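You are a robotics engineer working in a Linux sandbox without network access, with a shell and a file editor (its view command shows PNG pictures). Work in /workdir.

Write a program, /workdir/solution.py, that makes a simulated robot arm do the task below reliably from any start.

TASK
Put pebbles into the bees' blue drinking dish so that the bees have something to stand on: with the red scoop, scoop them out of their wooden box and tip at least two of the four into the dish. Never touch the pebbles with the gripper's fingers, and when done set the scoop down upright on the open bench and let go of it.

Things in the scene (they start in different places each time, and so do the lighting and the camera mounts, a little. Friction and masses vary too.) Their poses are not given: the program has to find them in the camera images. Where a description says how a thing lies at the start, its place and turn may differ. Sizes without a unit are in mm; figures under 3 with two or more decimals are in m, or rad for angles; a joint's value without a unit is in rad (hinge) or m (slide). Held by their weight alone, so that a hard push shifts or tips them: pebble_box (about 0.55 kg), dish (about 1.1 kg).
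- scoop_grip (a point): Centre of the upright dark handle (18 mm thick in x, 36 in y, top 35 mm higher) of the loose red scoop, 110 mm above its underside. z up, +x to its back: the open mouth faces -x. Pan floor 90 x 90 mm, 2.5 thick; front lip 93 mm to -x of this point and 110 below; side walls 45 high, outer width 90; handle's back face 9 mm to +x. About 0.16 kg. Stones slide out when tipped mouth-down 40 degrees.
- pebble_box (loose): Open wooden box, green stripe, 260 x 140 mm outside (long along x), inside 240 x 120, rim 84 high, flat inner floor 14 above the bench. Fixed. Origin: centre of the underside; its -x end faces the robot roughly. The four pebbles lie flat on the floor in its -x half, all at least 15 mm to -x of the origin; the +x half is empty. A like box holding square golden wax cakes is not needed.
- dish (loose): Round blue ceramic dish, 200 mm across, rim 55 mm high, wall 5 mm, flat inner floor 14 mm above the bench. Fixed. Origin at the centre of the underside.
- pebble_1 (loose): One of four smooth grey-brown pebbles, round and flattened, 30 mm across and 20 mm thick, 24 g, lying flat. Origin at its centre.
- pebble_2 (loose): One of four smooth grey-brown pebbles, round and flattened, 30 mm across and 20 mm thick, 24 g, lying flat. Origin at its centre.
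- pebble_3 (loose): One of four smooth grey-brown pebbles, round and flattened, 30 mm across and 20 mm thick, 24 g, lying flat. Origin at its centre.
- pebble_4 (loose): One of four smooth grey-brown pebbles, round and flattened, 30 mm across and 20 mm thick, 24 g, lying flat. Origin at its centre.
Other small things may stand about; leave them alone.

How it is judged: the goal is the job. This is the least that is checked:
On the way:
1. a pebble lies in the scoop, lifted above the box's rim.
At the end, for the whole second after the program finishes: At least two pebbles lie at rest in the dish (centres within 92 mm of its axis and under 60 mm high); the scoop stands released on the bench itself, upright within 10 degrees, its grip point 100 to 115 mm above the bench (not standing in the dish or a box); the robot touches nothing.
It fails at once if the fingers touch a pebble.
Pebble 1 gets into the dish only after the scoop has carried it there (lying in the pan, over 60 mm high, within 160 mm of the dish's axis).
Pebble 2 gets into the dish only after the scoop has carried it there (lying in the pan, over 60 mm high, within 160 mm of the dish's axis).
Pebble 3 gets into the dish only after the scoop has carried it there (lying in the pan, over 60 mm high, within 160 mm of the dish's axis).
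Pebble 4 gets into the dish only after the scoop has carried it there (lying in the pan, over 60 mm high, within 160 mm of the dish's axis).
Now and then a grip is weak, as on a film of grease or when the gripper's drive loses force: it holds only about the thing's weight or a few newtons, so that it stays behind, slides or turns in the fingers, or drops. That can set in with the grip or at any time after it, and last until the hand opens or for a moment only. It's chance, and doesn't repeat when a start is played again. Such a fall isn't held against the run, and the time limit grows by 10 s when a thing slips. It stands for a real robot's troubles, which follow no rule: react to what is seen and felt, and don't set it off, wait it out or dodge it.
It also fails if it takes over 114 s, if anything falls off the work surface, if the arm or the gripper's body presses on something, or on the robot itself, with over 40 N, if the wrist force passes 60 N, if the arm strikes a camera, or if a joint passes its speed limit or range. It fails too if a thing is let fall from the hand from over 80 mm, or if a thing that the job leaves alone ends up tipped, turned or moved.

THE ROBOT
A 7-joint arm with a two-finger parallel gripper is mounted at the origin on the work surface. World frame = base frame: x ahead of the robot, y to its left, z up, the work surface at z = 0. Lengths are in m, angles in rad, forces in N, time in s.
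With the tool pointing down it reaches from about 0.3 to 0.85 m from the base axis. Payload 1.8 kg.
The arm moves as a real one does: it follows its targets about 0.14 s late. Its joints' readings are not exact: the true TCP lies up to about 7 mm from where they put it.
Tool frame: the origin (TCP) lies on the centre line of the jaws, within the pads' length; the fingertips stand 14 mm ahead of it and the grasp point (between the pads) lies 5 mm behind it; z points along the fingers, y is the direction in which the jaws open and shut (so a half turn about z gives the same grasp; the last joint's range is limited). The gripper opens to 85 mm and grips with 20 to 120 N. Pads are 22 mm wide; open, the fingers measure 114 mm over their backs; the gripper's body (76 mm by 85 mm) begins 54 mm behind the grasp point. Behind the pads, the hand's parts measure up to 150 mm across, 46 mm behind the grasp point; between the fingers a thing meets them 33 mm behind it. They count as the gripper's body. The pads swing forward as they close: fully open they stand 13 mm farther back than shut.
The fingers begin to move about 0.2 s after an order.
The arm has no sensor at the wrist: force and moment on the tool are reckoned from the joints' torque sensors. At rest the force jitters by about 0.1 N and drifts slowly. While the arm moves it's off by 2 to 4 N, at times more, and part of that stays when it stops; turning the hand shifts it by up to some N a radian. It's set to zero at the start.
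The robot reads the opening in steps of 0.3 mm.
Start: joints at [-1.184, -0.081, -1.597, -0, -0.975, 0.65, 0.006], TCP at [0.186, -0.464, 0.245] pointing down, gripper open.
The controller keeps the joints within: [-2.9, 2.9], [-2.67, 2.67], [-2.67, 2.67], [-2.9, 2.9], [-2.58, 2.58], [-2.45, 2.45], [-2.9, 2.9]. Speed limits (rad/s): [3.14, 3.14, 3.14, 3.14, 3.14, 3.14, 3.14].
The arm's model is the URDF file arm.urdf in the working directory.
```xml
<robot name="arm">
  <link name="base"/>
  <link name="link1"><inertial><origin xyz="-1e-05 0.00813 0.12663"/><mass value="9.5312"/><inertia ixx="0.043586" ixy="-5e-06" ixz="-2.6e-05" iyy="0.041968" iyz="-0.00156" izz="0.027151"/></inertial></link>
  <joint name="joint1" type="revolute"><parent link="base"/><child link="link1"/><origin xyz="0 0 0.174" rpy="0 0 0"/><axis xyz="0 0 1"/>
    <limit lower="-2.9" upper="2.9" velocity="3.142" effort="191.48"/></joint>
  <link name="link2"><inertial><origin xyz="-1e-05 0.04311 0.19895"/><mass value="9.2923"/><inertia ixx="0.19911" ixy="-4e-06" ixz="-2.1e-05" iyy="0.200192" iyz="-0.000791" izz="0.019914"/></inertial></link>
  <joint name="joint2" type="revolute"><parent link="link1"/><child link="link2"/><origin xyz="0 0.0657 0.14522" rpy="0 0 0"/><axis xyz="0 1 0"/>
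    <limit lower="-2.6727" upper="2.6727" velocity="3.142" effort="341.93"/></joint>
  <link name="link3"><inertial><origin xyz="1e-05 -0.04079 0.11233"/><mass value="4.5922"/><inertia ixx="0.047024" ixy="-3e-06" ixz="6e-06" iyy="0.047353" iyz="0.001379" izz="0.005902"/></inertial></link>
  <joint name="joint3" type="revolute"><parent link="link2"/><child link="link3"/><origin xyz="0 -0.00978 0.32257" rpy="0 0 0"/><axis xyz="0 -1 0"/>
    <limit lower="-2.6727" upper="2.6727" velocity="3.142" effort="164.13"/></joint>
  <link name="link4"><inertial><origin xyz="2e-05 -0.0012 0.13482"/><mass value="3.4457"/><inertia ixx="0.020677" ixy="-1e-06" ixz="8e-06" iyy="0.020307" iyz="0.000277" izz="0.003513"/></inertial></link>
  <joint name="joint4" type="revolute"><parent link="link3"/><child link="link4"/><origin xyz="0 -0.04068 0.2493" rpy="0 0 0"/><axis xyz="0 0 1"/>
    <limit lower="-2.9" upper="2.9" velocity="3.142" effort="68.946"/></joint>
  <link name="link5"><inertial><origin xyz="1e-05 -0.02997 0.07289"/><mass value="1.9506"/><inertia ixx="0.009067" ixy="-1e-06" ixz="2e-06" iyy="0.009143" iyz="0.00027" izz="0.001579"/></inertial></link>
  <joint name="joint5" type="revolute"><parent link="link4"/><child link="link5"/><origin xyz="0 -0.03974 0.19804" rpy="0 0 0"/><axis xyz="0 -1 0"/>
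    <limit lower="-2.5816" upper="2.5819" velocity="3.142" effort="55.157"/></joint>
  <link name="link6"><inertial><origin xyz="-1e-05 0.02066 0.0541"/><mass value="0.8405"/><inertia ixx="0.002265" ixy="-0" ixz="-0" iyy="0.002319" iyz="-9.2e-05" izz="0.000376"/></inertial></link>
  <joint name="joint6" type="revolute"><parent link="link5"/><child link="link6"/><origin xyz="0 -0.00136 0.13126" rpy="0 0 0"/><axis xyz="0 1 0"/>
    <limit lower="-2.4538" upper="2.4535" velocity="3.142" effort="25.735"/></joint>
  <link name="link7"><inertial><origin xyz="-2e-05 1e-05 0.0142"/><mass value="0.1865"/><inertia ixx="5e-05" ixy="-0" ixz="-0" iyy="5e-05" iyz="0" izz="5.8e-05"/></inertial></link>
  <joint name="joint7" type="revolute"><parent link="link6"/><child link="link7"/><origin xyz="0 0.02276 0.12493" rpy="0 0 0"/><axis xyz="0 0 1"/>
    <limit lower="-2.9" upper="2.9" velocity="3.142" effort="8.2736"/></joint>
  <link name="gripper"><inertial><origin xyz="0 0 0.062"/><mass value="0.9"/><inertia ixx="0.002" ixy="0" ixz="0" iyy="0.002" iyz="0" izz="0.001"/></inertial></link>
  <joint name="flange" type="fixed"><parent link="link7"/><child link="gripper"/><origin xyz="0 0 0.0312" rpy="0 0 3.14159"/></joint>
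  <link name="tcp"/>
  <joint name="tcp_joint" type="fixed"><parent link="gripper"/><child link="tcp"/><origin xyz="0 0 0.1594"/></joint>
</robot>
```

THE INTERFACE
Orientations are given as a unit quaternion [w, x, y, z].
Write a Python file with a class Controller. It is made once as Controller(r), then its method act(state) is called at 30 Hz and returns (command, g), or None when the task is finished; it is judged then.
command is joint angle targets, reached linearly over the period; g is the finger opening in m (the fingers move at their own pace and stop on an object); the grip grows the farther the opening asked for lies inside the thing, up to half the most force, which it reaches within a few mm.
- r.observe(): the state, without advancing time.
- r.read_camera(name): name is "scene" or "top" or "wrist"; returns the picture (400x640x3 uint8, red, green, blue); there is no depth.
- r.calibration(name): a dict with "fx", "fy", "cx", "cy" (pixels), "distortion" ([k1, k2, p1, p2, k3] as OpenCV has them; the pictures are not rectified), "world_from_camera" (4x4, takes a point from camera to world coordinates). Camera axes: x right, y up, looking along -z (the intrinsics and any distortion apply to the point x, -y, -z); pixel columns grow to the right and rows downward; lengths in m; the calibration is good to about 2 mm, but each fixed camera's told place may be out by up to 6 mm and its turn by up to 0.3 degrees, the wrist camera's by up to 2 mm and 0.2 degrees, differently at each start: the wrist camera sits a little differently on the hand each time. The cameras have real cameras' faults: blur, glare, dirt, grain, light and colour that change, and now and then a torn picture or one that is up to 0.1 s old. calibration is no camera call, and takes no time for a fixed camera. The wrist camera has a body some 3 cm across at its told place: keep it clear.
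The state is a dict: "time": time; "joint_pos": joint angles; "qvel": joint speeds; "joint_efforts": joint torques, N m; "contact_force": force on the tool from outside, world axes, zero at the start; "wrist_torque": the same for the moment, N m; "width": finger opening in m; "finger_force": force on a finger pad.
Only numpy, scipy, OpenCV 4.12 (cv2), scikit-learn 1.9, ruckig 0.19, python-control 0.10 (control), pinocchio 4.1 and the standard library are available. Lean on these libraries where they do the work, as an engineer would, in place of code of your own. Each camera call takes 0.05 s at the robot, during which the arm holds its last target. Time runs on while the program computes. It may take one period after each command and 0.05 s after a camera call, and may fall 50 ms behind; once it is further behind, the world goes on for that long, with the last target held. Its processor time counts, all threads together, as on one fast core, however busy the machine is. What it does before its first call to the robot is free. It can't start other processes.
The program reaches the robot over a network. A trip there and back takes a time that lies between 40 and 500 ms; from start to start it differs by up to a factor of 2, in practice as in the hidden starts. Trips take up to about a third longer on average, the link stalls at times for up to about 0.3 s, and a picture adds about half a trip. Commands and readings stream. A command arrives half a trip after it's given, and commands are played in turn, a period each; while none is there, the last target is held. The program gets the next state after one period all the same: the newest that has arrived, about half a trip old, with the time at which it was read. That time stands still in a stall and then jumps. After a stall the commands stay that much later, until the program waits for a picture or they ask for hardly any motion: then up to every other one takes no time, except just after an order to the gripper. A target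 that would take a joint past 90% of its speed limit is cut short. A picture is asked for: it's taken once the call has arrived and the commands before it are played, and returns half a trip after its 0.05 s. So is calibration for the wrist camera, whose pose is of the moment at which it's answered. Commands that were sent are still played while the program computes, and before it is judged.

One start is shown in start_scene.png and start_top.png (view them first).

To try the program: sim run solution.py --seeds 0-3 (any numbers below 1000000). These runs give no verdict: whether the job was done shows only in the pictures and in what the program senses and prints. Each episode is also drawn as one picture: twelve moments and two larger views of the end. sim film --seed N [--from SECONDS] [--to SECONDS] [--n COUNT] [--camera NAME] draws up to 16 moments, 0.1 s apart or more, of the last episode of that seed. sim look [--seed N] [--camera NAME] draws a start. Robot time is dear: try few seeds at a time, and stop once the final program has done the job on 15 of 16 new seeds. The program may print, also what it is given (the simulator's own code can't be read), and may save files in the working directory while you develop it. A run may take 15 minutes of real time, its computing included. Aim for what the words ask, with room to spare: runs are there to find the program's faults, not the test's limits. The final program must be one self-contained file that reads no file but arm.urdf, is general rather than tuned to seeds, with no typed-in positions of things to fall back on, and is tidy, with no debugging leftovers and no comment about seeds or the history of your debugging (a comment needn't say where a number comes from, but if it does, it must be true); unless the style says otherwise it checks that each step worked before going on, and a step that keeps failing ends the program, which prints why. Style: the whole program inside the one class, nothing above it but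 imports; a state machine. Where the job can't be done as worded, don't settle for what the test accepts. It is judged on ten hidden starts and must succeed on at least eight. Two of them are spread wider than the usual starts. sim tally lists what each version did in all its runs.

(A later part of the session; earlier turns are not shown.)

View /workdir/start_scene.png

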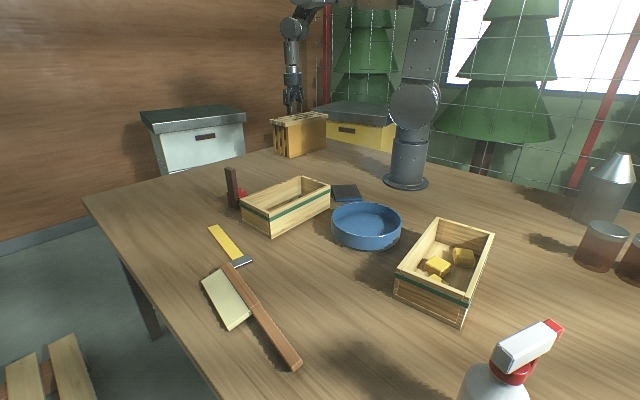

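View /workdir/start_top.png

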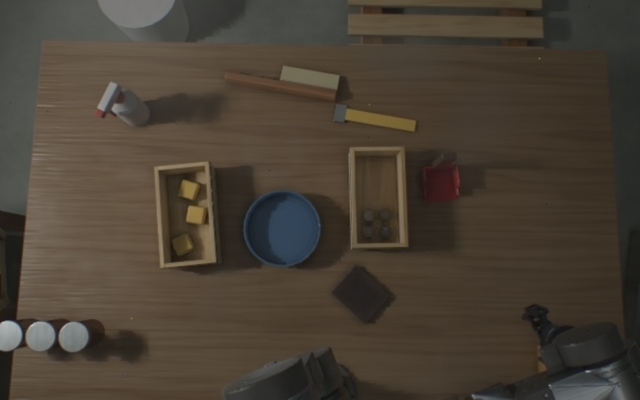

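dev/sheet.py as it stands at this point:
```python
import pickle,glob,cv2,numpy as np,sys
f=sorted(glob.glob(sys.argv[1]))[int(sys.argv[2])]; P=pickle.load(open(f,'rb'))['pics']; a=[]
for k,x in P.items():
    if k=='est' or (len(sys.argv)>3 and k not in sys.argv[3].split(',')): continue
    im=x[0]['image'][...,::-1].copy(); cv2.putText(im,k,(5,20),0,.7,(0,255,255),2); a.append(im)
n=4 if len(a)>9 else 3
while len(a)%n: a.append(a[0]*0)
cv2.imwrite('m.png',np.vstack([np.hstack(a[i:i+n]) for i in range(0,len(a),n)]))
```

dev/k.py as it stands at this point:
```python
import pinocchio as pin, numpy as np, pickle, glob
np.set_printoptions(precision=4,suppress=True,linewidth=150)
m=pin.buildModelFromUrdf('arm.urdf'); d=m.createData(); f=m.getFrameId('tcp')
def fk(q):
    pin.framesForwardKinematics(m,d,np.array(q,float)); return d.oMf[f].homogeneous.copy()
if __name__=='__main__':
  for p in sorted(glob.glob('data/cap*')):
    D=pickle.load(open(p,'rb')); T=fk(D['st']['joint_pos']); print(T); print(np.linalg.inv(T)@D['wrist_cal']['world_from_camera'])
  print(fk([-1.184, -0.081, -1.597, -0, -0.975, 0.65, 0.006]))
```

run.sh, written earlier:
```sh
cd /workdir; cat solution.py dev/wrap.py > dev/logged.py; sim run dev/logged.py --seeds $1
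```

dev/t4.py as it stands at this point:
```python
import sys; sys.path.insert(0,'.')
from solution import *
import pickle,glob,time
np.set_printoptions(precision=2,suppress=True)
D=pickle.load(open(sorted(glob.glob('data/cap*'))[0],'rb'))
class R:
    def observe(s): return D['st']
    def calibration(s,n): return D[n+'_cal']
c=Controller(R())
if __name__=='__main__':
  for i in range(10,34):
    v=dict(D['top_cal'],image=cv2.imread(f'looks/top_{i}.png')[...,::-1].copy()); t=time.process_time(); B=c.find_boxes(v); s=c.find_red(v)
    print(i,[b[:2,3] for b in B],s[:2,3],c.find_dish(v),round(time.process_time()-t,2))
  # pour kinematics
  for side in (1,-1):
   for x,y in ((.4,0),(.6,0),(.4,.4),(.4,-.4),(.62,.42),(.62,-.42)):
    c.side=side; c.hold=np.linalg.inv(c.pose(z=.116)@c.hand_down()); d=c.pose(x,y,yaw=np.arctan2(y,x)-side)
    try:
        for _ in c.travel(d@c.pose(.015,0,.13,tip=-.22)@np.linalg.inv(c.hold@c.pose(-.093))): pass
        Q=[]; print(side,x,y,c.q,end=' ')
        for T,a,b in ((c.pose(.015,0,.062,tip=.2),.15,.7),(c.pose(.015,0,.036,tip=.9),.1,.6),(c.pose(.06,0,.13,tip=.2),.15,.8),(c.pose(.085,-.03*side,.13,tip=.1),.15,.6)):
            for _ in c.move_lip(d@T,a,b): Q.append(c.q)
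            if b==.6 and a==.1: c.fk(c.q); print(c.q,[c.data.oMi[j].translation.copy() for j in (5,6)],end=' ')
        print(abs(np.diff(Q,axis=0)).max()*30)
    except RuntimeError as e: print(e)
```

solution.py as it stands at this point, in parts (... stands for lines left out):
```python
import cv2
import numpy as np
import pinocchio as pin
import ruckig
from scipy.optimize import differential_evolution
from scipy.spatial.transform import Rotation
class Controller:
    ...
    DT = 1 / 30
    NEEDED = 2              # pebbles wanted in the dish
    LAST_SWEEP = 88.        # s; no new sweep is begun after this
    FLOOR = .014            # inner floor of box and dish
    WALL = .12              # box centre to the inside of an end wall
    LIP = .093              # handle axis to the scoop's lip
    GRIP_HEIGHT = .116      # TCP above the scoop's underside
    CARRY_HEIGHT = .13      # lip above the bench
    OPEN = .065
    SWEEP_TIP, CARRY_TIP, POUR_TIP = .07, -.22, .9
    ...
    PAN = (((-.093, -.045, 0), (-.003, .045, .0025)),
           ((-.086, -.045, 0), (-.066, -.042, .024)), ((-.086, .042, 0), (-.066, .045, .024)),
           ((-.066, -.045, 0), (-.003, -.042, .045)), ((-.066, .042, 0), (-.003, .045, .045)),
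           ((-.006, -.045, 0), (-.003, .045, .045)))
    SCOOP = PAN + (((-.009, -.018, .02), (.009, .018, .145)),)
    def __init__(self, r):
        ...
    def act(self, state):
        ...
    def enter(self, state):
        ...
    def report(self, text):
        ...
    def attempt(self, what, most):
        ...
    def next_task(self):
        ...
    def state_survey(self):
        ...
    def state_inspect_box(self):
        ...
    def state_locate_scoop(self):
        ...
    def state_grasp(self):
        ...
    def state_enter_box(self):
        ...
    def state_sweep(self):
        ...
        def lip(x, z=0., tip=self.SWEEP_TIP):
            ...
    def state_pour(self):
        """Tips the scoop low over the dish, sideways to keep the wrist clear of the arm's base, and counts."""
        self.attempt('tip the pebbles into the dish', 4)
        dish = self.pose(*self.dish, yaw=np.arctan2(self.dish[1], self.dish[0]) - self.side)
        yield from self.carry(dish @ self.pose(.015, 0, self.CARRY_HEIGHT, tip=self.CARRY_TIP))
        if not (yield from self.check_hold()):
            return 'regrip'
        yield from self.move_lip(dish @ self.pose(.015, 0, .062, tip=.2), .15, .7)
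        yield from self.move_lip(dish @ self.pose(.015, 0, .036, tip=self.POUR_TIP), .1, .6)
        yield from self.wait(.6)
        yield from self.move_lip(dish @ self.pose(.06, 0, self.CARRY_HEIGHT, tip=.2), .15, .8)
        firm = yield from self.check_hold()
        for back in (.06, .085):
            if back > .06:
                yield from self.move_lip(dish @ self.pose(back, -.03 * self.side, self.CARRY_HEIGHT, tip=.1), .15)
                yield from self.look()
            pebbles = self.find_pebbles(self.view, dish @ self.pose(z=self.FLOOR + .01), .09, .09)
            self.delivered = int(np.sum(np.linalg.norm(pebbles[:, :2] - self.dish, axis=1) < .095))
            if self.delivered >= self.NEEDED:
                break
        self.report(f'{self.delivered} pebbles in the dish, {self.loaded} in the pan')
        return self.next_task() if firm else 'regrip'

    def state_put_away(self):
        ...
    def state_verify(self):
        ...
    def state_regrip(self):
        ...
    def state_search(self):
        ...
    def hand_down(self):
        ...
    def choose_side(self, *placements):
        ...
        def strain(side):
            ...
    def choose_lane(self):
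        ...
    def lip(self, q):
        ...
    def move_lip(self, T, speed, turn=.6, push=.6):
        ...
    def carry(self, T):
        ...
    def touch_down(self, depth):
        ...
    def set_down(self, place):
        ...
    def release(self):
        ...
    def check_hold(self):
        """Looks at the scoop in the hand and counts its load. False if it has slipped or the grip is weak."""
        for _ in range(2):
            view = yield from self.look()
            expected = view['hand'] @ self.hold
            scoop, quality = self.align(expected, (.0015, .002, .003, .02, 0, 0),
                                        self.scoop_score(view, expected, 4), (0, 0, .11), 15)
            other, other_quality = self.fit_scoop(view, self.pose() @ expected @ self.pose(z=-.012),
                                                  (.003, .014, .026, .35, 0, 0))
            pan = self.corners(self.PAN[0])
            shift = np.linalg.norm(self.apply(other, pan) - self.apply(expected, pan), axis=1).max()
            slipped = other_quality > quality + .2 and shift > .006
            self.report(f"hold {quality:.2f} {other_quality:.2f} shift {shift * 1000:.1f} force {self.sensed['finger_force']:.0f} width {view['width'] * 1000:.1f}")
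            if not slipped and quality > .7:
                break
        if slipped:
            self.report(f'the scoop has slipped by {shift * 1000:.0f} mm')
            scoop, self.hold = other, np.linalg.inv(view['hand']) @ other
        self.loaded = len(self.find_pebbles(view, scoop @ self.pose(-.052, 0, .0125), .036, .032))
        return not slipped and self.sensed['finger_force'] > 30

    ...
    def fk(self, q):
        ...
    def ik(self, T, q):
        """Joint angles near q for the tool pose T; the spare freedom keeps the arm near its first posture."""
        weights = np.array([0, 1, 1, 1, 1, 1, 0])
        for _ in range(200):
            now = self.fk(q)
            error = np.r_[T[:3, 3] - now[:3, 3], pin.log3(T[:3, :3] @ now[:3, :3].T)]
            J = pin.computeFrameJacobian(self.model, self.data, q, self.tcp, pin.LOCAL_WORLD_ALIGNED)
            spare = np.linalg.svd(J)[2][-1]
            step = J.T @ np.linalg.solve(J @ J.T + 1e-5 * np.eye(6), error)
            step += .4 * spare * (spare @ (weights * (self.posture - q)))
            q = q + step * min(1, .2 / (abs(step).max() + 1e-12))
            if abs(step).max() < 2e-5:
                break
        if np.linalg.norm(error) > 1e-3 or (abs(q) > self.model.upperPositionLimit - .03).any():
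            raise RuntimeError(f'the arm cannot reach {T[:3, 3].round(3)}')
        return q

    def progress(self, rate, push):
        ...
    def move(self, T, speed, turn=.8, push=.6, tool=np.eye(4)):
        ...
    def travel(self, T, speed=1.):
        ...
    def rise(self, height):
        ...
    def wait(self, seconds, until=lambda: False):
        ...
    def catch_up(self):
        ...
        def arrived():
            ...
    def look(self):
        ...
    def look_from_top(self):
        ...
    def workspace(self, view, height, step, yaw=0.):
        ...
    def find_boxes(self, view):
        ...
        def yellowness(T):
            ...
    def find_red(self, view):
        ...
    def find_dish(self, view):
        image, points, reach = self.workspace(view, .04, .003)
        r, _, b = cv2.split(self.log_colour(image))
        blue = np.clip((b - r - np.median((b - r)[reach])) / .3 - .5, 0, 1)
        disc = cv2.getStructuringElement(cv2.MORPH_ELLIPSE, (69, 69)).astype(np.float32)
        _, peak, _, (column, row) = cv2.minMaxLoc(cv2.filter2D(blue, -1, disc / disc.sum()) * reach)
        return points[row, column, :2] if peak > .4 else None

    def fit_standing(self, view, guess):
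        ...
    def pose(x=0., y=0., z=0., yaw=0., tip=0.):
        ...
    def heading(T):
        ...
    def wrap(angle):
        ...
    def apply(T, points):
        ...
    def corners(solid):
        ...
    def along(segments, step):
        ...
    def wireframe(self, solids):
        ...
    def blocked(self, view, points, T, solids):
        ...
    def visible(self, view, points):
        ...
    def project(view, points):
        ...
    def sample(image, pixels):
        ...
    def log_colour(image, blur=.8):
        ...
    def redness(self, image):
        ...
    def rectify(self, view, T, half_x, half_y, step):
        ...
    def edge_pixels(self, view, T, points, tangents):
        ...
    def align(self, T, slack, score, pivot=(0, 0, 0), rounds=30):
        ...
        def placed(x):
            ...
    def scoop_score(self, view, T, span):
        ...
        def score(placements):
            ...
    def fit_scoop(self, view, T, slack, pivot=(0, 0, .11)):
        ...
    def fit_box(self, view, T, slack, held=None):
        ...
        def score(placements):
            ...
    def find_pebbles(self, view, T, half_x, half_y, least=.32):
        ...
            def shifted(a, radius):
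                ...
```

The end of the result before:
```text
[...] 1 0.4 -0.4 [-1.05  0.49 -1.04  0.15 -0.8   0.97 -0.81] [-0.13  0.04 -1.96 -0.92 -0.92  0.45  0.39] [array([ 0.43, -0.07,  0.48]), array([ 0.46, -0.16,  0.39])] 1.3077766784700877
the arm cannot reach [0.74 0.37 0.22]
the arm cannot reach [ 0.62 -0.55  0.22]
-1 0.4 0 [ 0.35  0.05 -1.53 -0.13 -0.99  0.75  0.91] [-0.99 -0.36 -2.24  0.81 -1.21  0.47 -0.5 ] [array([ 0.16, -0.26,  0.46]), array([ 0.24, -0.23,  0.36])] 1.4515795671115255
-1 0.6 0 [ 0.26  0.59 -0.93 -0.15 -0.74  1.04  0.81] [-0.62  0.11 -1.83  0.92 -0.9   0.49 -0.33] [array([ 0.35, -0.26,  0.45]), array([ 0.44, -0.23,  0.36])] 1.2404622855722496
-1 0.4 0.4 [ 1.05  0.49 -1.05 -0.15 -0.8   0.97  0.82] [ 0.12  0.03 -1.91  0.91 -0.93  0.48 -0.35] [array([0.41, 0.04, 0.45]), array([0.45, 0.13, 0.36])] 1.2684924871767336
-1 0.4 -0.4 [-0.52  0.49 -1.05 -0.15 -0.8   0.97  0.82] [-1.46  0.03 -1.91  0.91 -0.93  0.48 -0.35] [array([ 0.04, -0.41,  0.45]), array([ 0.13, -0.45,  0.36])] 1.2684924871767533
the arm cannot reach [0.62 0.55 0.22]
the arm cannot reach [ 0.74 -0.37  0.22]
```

```bash
cd /workdir; python - <<'E'
s=open('solution.py').read()
s=s.replace("""        blue = np.clip((b - r - np.median((b - r)[reach])) / .3 - .5, 0, 1)
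""","""        blue = b - r - np.median((b - r)[reach])
        blue = np.clip(2 * blue / max(np.percentile(blue[reach], 98.5), .15) - .5, 0, 1)
""")
s=s.replace("self.pose() @ expected","expected").replace("self.dish[0]) - self.side)","self.dish[0]) - 1.3 * self.side)")
s=s.replace("        for _ in range(200):\n            now","        for n in range(200):\n            now").replace("step += .4 * spare * (spare","step += .4 * .97 ** n * spare * (spare")
open('solution.py','w').write(s)
E
sed -i 's/np.arctan2(y,x)-side/np.arctan2(y,x)-1.3*side/; s/range(10,34)/(11,17,18,28,32)/' dev/t4.py; python dev/t4.py && bash dev/run.sh 0-3
```

```text
11 [array([ 0.47, -0.17]), array([0.47, 0.06])] [ 0.5  -0.39] [0.51 0.28] 1.8
17 [array([ 0.46, -0.29]), array([ 0.46, -0.1 ])] [0.5  0.32] [0.54 0.09] 1.76
18 [array([0.53, 0.11]), array([ 0.49, -0.34])] [0.63 0.33] [ 0.53 -0.1 ] 1.77
28 [array([ 0.51, -0.15]), array([0.45, 0.31])] [ 0.47 -0.38] [0.53 0.1 ] 1.72
32 [array([ 0.56, -0.14]), array([0.54, 0.34])] [0.47 0.08] [ 0.55 -0.37] 1.67
1 0.4 0 [-0.43 -0.07 -1.64  0.17 -1.03  0.69 -0.69] [ 0.85 -0.08 -2.05 -0.73 -1.13  0.6   0.67] [array([0.27, 0.29, 0.49]), array([0.35, 0.25, 0.39])] 1.2724845396651157
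1 0.6 0 [-0.31  0.45 -1.09  0.19 -0.8   0.92 -0.56] [ 0.58  0.35 -1.6  -0.84 -0.9   0.66  0.48] [array([0.46, 0.28, 0.49]), array([0.54, 0.25, 0.39])] 0.9863785186268998
1 0.4 0.4 [ 0.46  0.36 -1.2   0.18 -0.85  0.86 -0.58] [ 1.4   0.27 -1.69 -0.83 -0.93  0.64  0.51] [array([0.1 , 0.5 , 0.49]), array([0.19, 0.53, 0.39])] 1.0265428717187006
1 0.4 -0.4 [-1.11  0.36 -1.2   0.18 -0.85  0.86 -0.58] [-0.17  0.27 -1.69 -0.83 -0.93  0.64  0.51] [array([ 0.5 , -0.1 ,  0.49]), array([ 0.53, -0.19,  0.39])] 1.0265428717186944
1 0.62 0.42 [ 0.35  0.93 -0.49  0.2  -0.49  1.33 -0.48] [ 1.04  0.7  -1.14 -0.88 -0.73  0.8   0.32] [array([0.33, 0.55, 0.47]), array([0.43, 0.59, 0.39])] 0.8221525220837353
1 0.62 -0.42 [-0.84  0.93 -0.49  0.2  -0.49  1.33 -0.48] [-0.15  0.7  -1.14 -0.88 -0.73  0.8   0.32] [array([ 0.64, -0.1 ,  0.47]), array([ 0.71, -0.18,  0.39])] 0.822152522083726
-1 0.4 0 [ 0.45 -0.07 -1.65 -0.17 -1.03  0.68  0.7 ] [-0.86 -0.09 -2.01  0.73 -1.14  0.63 -0.64] [array([ 0.24, -0.3 ,  0.47]), array([ 0.31, -0.26,  0.36])] 1.2568657546401625
-1 0.6 0 [ 0.32  0.45 -1.1  -0.18 -0.8   0.91  0.57] [-0.59  0.34 -1.55  0.84 -0.91  0.69 -0.45] [array([ 0.43, -0.3 ,  0.45]), array([ 0.52, -0.27,  0.36])] 0.9593768905846535
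-1 0.4 0.4 [ 1.12  0.36 -1.21 -0.18 -0.84  0.86  0.59] [ 0.16  0.26 -1.64  0.83 -0.95  0.68 -0.48] [array([0.49, 0.07, 0.46]), array([0.53, 0.15, 0.36])] 1.000651743182
-1 0.4 -0.4 [-0.45  0.36 -1.21 -0.18 -0.84  0.86  0.59] [-1.41  0.26 -1.64  0.83 -0.95  0.68 -0.48] [array([ 0.07, -0.49,  0.46]), array([ 0.15, -0.53,  0.36])] 1.0006517431819988
-1 0.62 0.42 [ 0.85  0.93 -0.5  -0.2  -0.49  1.33  0.49] [ 0.14  0.69 -1.1   0.88 -0.75  0.83 -0.29] [array([0.63, 0.08, 0.44]), array([0.7 , 0.15, 0.36])] 0.8176572136051474
-1 0.62 -0.42 [-0.34  0.93 -0.5  -0.2  -0.49  1.33  0.49] [-1.06  0.69 -1.1   0.88 -0.75  0.83 -0.29] [array([ 0.3 , -0.56,  0.44]), array([ 0.4 , -0.6 ,  0.36])] 0.8176572136051458
seed 0: ran (54.39 s, 1.36 s of it while the program computed)
  peaks (forces smoothed over 0.04 s; joint_speed as a share of its limit): {'wrist_N': 15.12, 'joint_speed': 0.36}
  printed:
      4.7 s inspect_box: rim fit 0.74, 4 pebbles
      6.9 s locate_scoop: scoop fit 1.43
     11.3 s grasp: hold 1.36 1.34 shift 3.2 force 20 width 17.8
     17.5 s locate_scoop: scoop fit 1.31
     21.8 s grasp: hold 1.26 1.30 shift 4.0 force 59 width 17.4
     25.7 s enter_box: hold 1.64 1.65 shift 4.9 force 59 width 17.4
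     30.9 s sweep: floor 14.3 behind 0.3
     34.2 s sweep: hold 1.46 1.44 shift 4.4 force 59 width 17.4
     34.2 s sweep: 4 pebbles in the pan
     38.0 s pour: hold 1.64 1.56 shift 4.0 force 59 width 17.4
     43.6 s pour: hold 1.61 1.63 shift 2.9 force 59 width 17.4
     43.6 s pour: 4 pebbles in the dish, 0 in the pan
     46.4 s put_away: hold 1.62 1.59 shift 4.5 force 59 width 17.4
     52.9 s verify: done: 4 pebbles in the dish, the scoop stands on the bench
    LOG data/r_1799219002.7.pkl
seed 1: ran (41.08 s, 1.2 s of it while the program computed)
  peaks (forces smoothed over 0.04 s; joint_speed as a share of its limit): {'wrist_N': 13.6, 'joint_speed': 0.34}
  printed:
      4.0 s inspect_box: rim fit 0.88, 4 pebbles
      6.1 s locate_scoop: scoop fit 1.68
     10.3 s grasp: hold 1.76 1.76 shift 3.8 force 58 width 17.4
     14.0 s enter_box: hold 1.83 1.83 shift 2.0 force 58 width 17.4
     18.8 s sweep: floor 13.9 behind 0.6
     22.1 s sweep: hold 1.80 1.79 shift 0.6 force 59 width 17.4
     22.1 s sweep: 4 pebbles in the pan
     24.3 s pour: hold 1.79 1.79 shift 1.0 force 59 width 17.4
     29.8 s pour: hold 1.83 1.85 shift 1.2 force 59 width 17.4
     29.8 s pour: 4 pebbles in the dish, 0 in the pan
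     33.2 s put_away: hold 1.84 1.84 shift 1.9 force 59 width 17.4
     39.6 s verify: done: 4 pebbles in the dish, the scoop stands on the bench
    LOG data/r_1799218881.6.pkl
seed 2: ran (41.76 s, 1.26 s of it while the program computed)
  peaks (forces smoothed over 0.04 s; joint_speed as a share of its limit): {'wrist_N': 14.42, 'joint_speed': 0.33}
  printed:
      4.6 s inspect_box: rim fit 0.81, 4 pebbles
      6.3 s locate_scoop: scoop fit 1.61
     10.4 s grasp: hold 1.68 1.68 shift 1.7 force 59 width 17.4
     13.4 s enter_box: hold 1.80 1.79 shift 1.5 force 58 width 17.4
     17.9 s sweep: floor 14.4 behind 1.2
     21.1 s sweep: hold 1.80 1.78 shift 1.5 force 61 width 17.4
     21.1 s sweep: 3 pebbles in the pan
     25.3 s pour: hold 1.83 1.82 shift 0.9 force 61 width 17.4
     30.9 s pour: hold 1.88 1.86 shift 0.6 force 61 width 17.4
     30.9 s pour: 4 pebbles in the dish, 0 in the pan
     34.2 s put_away: hold 1.55 1.55 shift 0.9 force 61 width 17.4
     40.3 s verify: done: 4 pebbles in the dish, the scoop stands on the bench
    LOG data/r_1799218901.2.pkl
seed 3: ran (44.82 s, 1.24 s of it while the program computed)
  peaks (forces smoothed over 0.04 s; joint_speed as a share of its limit): {'wrist_N': 13.76, 'joint_speed': 0.32}
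  printed:
      4.8 s inspect_box: rim fit 0.87, 4 pebbles
      6.8 s locate_scoop: scoop fit 1.62
     11.4 s grasp: hold 1.73 1.71 shift 2.9 force 59 width 17.4
     14.7 s enter_box: hold 1.83 1.82 shift 1.4 force 58 width 17.4
     19.9 s sweep: floor 14.1 behind 1.2
     23.2 s sweep: hold 1.91 1.89 shift 2.0 force 61 width 17.4
     23.2 s sweep: 4 pebbles in the pan
     27.5 s pour: hold 1.82 1.80 shift 3.1 force 61 width 17.4
     33.2 s pour: hold 1.86 1.83 shift 2.5 force 61 width 17.4
     33.2 s pour: 4 pebbles in the dish, 0 in the pan
     36.4 s put_away: hold 1.84 1.82 shift 3.3 force 61 width 17.4
     43.3 s verify: done: 4 pebbles in the dish, the scoop stands on the bench
    LOG data/r_1799218914.2.pkl
seed 0 drawn, picture: /workdir/pics/film_11_0.png
seed 1 drawn, picture: /workdir/pics/film_11_1.png
seed 2 drawn, picture: /workdir/pics/film_11_2.png
seed 3 drawn, picture: /workdir/pics/film_11_3.png
4 run
```

View /workdir/pics/film_11_2.png

```bash
cd /workdir; python dev/sheet.py data/r_1799218901.2.pkl 0; cat > dev/plot.py <<'E'
import sys; sys.path.insert(0,'dev')
from k import fk
import pickle,numpy as np,matplotlib; matplotlib.use('Agg'); import matplotlib.pyplot as plt
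fs=sys.argv[1:]; fig,ax=plt.subplots(4,len(fs),figsize=(10*len(fs),11),squeeze=False,sharex='col')
for n,f in enumerate(fs):
    lg=pickle.load(open(f,'rb'))['log']; t=[l[0]['time'] for l in lg]
    ax[0,n].plot(t,[l[0]['contact_force'] for l in lg]); ax[1,n].plot(t,[l[0]['finger_force'] for l in lg]); ax[2,n].plot(t,[l[0]['width']*1e3 for l in lg]); ax[2,n].set_ylim(10,25)
    ax[3,n].plot(t,[fk(l[0]['joint_pos'])[:3,3] for l in lg])
    for i in range(1,len(lg)):
        if lg[i][3]!=lg[i-1][3]: ax[3,n].text(t[i],0,lg[i][3],rotation=90)
for a in ax.flat: a.grid()
plt.tight_layout(); plt.savefig('m2.png',dpi=90)
E
python dev/plot.py data/r_1799219002.7.pkl data/r_1799218901.2.pkl
```

View /workdir/m.png

View /workdir/m2.png

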